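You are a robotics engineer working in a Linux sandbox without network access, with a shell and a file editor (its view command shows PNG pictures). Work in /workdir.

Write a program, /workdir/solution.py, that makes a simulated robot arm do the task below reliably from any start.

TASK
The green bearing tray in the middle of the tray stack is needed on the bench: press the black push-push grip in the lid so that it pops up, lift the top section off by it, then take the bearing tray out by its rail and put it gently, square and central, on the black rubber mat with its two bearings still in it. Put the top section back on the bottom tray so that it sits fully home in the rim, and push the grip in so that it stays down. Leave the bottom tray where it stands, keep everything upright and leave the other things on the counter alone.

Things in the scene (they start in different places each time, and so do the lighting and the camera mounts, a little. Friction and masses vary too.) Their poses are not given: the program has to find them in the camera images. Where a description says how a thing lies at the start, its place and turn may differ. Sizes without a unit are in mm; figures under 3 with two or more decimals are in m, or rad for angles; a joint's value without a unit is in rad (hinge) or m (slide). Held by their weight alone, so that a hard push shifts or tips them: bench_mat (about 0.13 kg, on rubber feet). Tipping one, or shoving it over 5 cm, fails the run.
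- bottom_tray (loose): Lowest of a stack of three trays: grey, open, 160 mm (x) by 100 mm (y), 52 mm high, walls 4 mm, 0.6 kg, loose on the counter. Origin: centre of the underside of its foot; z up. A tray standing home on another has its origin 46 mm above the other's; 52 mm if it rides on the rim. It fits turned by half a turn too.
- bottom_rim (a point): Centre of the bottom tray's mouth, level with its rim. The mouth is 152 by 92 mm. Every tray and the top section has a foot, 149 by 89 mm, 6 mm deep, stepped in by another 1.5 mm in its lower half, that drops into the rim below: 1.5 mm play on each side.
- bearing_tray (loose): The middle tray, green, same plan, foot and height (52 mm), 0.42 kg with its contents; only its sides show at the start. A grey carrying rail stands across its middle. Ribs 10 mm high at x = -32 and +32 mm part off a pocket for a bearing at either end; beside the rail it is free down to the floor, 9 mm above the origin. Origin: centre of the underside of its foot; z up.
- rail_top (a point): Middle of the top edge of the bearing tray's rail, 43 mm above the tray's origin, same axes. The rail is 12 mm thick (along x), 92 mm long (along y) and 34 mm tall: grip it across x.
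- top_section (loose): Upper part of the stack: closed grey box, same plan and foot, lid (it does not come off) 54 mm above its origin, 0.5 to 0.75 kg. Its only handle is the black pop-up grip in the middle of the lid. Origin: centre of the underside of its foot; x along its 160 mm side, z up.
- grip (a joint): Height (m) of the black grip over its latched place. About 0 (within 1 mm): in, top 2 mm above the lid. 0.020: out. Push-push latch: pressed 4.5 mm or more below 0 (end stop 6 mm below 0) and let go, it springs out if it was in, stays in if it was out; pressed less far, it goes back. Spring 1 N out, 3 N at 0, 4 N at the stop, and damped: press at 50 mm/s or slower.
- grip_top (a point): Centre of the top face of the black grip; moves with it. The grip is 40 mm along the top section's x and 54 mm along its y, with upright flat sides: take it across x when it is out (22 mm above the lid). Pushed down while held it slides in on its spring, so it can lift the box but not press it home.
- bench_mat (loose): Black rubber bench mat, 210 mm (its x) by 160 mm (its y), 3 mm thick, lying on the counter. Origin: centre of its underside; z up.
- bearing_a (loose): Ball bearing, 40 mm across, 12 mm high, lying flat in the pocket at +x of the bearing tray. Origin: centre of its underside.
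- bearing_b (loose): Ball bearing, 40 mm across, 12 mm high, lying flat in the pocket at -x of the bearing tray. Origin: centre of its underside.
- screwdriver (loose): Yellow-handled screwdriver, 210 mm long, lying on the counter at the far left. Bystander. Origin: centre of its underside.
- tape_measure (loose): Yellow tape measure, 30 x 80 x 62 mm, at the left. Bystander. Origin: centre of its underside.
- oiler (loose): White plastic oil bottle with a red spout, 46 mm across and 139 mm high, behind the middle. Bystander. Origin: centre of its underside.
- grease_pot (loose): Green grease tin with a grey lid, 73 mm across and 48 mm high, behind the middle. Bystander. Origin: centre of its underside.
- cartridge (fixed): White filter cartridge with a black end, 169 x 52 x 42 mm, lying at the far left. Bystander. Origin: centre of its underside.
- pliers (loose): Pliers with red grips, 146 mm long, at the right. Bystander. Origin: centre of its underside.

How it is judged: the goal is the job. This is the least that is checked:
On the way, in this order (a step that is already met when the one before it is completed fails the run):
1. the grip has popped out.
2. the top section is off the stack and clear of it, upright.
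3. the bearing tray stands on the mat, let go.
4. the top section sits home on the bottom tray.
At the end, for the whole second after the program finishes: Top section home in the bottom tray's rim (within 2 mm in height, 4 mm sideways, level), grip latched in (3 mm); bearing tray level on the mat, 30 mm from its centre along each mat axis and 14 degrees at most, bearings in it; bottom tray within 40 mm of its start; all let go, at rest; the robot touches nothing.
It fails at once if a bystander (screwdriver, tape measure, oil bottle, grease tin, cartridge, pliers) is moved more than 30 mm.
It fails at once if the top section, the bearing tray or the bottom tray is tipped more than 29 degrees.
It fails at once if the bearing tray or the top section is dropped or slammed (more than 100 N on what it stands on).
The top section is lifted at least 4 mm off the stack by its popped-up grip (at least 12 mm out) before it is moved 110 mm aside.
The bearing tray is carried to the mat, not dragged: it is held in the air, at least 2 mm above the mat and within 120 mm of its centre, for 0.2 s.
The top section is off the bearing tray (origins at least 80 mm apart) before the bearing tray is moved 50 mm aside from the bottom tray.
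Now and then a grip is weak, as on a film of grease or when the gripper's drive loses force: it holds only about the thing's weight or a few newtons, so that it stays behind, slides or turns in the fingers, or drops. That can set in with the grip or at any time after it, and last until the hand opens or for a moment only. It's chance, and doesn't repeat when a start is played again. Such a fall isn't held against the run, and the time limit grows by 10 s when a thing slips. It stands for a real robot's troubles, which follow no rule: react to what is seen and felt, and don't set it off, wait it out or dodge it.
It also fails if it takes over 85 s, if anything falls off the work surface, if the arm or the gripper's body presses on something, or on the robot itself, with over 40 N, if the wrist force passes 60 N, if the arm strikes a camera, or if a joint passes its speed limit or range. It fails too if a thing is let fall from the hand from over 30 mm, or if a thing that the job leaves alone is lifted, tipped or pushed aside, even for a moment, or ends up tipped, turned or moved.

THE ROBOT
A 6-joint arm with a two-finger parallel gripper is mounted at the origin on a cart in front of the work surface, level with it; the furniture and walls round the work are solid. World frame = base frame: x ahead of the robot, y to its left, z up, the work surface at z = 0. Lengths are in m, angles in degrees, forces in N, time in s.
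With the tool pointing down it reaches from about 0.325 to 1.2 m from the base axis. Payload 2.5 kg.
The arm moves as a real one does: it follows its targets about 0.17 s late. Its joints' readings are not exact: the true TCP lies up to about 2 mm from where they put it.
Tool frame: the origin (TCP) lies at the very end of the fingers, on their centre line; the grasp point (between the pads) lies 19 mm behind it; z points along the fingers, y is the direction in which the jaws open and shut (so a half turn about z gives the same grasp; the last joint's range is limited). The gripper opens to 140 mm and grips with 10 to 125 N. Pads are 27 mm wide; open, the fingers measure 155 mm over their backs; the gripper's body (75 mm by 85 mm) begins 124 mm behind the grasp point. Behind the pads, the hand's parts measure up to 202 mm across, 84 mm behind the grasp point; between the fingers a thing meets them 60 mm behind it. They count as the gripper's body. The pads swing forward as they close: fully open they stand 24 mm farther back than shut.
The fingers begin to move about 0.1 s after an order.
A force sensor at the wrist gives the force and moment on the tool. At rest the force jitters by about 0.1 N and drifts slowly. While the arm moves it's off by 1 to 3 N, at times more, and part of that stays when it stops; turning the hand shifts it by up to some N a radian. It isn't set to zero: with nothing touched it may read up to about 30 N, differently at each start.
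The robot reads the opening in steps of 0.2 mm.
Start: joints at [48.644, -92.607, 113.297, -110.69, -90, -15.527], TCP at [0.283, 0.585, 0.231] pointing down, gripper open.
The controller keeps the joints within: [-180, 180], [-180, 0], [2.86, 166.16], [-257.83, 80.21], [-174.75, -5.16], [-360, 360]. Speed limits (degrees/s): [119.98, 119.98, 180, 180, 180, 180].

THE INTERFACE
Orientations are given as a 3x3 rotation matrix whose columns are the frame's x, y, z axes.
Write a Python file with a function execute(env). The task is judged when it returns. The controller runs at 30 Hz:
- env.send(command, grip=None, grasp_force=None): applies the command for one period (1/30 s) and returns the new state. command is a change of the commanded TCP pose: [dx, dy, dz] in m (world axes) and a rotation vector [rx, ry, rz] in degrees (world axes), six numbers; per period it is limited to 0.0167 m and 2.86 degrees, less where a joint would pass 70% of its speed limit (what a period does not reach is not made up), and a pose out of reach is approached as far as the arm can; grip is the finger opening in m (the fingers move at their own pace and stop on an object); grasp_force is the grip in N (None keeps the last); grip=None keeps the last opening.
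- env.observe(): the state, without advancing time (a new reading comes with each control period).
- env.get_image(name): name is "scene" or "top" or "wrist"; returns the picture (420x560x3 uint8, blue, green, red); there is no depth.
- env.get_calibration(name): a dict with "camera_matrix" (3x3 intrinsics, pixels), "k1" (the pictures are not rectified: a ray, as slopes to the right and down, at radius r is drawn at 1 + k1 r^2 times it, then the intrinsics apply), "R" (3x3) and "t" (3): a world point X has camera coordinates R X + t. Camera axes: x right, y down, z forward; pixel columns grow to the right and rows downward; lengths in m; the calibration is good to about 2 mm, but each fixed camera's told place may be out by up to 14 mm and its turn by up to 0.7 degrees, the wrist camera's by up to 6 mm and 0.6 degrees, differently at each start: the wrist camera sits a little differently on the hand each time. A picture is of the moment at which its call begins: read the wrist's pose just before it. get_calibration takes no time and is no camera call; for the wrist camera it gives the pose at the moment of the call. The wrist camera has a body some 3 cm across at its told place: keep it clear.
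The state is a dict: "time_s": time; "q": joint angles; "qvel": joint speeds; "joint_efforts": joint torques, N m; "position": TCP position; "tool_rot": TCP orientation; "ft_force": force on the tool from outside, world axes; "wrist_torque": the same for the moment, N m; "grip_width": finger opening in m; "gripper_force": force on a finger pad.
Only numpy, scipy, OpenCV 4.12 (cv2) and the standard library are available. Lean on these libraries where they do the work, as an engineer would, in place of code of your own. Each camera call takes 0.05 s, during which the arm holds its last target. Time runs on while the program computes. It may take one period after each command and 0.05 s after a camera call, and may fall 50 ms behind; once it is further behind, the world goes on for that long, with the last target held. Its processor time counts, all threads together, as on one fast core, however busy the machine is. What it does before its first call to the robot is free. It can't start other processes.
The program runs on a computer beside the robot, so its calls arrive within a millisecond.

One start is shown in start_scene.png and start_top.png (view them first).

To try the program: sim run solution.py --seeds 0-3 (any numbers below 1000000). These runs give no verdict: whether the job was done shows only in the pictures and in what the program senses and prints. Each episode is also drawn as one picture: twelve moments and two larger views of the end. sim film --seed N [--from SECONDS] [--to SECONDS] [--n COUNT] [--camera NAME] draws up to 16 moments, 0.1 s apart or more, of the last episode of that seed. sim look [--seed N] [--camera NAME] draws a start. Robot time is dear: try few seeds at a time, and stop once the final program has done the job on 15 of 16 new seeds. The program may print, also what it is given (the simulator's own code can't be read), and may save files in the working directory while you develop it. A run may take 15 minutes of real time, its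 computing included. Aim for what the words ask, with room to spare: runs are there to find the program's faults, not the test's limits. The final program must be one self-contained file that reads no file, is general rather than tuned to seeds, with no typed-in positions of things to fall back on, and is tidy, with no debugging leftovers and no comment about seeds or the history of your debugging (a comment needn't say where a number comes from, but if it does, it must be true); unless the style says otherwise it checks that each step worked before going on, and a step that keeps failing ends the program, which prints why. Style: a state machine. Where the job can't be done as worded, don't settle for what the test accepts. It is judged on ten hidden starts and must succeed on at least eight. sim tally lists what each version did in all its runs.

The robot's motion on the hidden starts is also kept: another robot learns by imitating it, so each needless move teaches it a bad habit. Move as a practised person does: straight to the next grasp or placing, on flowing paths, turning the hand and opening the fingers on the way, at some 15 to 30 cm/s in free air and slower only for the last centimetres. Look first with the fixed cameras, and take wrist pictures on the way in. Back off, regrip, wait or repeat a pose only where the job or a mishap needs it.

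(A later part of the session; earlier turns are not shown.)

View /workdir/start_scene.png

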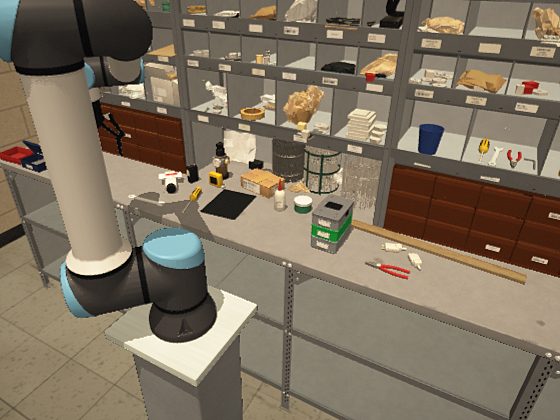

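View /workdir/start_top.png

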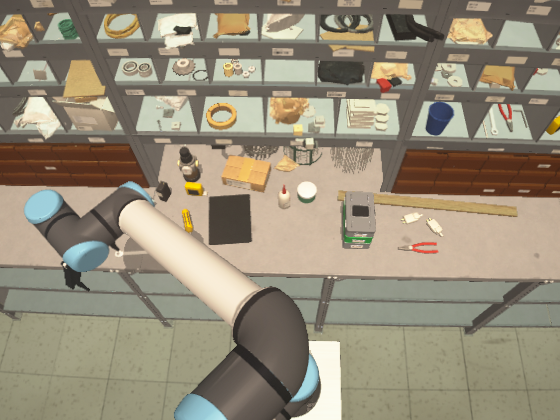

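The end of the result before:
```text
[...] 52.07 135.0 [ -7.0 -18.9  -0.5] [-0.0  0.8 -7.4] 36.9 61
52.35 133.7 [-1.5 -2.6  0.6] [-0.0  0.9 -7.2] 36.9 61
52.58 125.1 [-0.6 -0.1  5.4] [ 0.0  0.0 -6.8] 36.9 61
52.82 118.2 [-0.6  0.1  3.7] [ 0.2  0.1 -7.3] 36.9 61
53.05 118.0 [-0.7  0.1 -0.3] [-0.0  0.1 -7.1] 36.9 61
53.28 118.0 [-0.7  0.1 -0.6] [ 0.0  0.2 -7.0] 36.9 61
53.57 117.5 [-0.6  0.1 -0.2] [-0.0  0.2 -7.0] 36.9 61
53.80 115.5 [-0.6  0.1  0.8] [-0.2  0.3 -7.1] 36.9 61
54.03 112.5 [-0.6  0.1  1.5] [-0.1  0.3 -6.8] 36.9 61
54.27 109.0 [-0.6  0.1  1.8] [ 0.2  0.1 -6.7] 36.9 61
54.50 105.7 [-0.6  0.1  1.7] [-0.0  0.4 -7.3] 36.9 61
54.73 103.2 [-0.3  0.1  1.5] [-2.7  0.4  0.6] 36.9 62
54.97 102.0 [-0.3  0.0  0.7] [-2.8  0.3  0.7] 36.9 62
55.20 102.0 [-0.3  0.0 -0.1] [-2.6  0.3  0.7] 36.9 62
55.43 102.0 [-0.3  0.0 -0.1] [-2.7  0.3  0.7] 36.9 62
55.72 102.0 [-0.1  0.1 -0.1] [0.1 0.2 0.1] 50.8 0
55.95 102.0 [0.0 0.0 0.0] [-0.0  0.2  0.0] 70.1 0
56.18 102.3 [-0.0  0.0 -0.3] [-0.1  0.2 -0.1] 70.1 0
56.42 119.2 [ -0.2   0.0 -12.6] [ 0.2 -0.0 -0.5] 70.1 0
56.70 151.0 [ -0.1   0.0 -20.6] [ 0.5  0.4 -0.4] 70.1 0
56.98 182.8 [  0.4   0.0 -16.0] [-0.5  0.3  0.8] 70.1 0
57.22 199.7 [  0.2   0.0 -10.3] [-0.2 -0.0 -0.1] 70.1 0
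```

```bash
cd /workdir; cat > v5.py <<'E'
import pickle,cv2,numpy as np
L,I=pickle.load(open('d/ex.pkl','rb'))
def z(i,x,y): return cv2.resize((255*(I[i][3][y:y+210,x:x+320]/255)**.7).astype('u1'),None,fx=3,fy=3,interpolation=cv2.INTER_CUBIC)
cv2.imwrite('W.png',np.vstack([np.hstack([z(10,130,100),z(16,130,115)]),np.hstack([z(55,120,0),z(31,130,115)]),np.hstack([z(57,130,120),z(38,110,0)])]))
E
python3 v5.py
```

View /workdir/W.png

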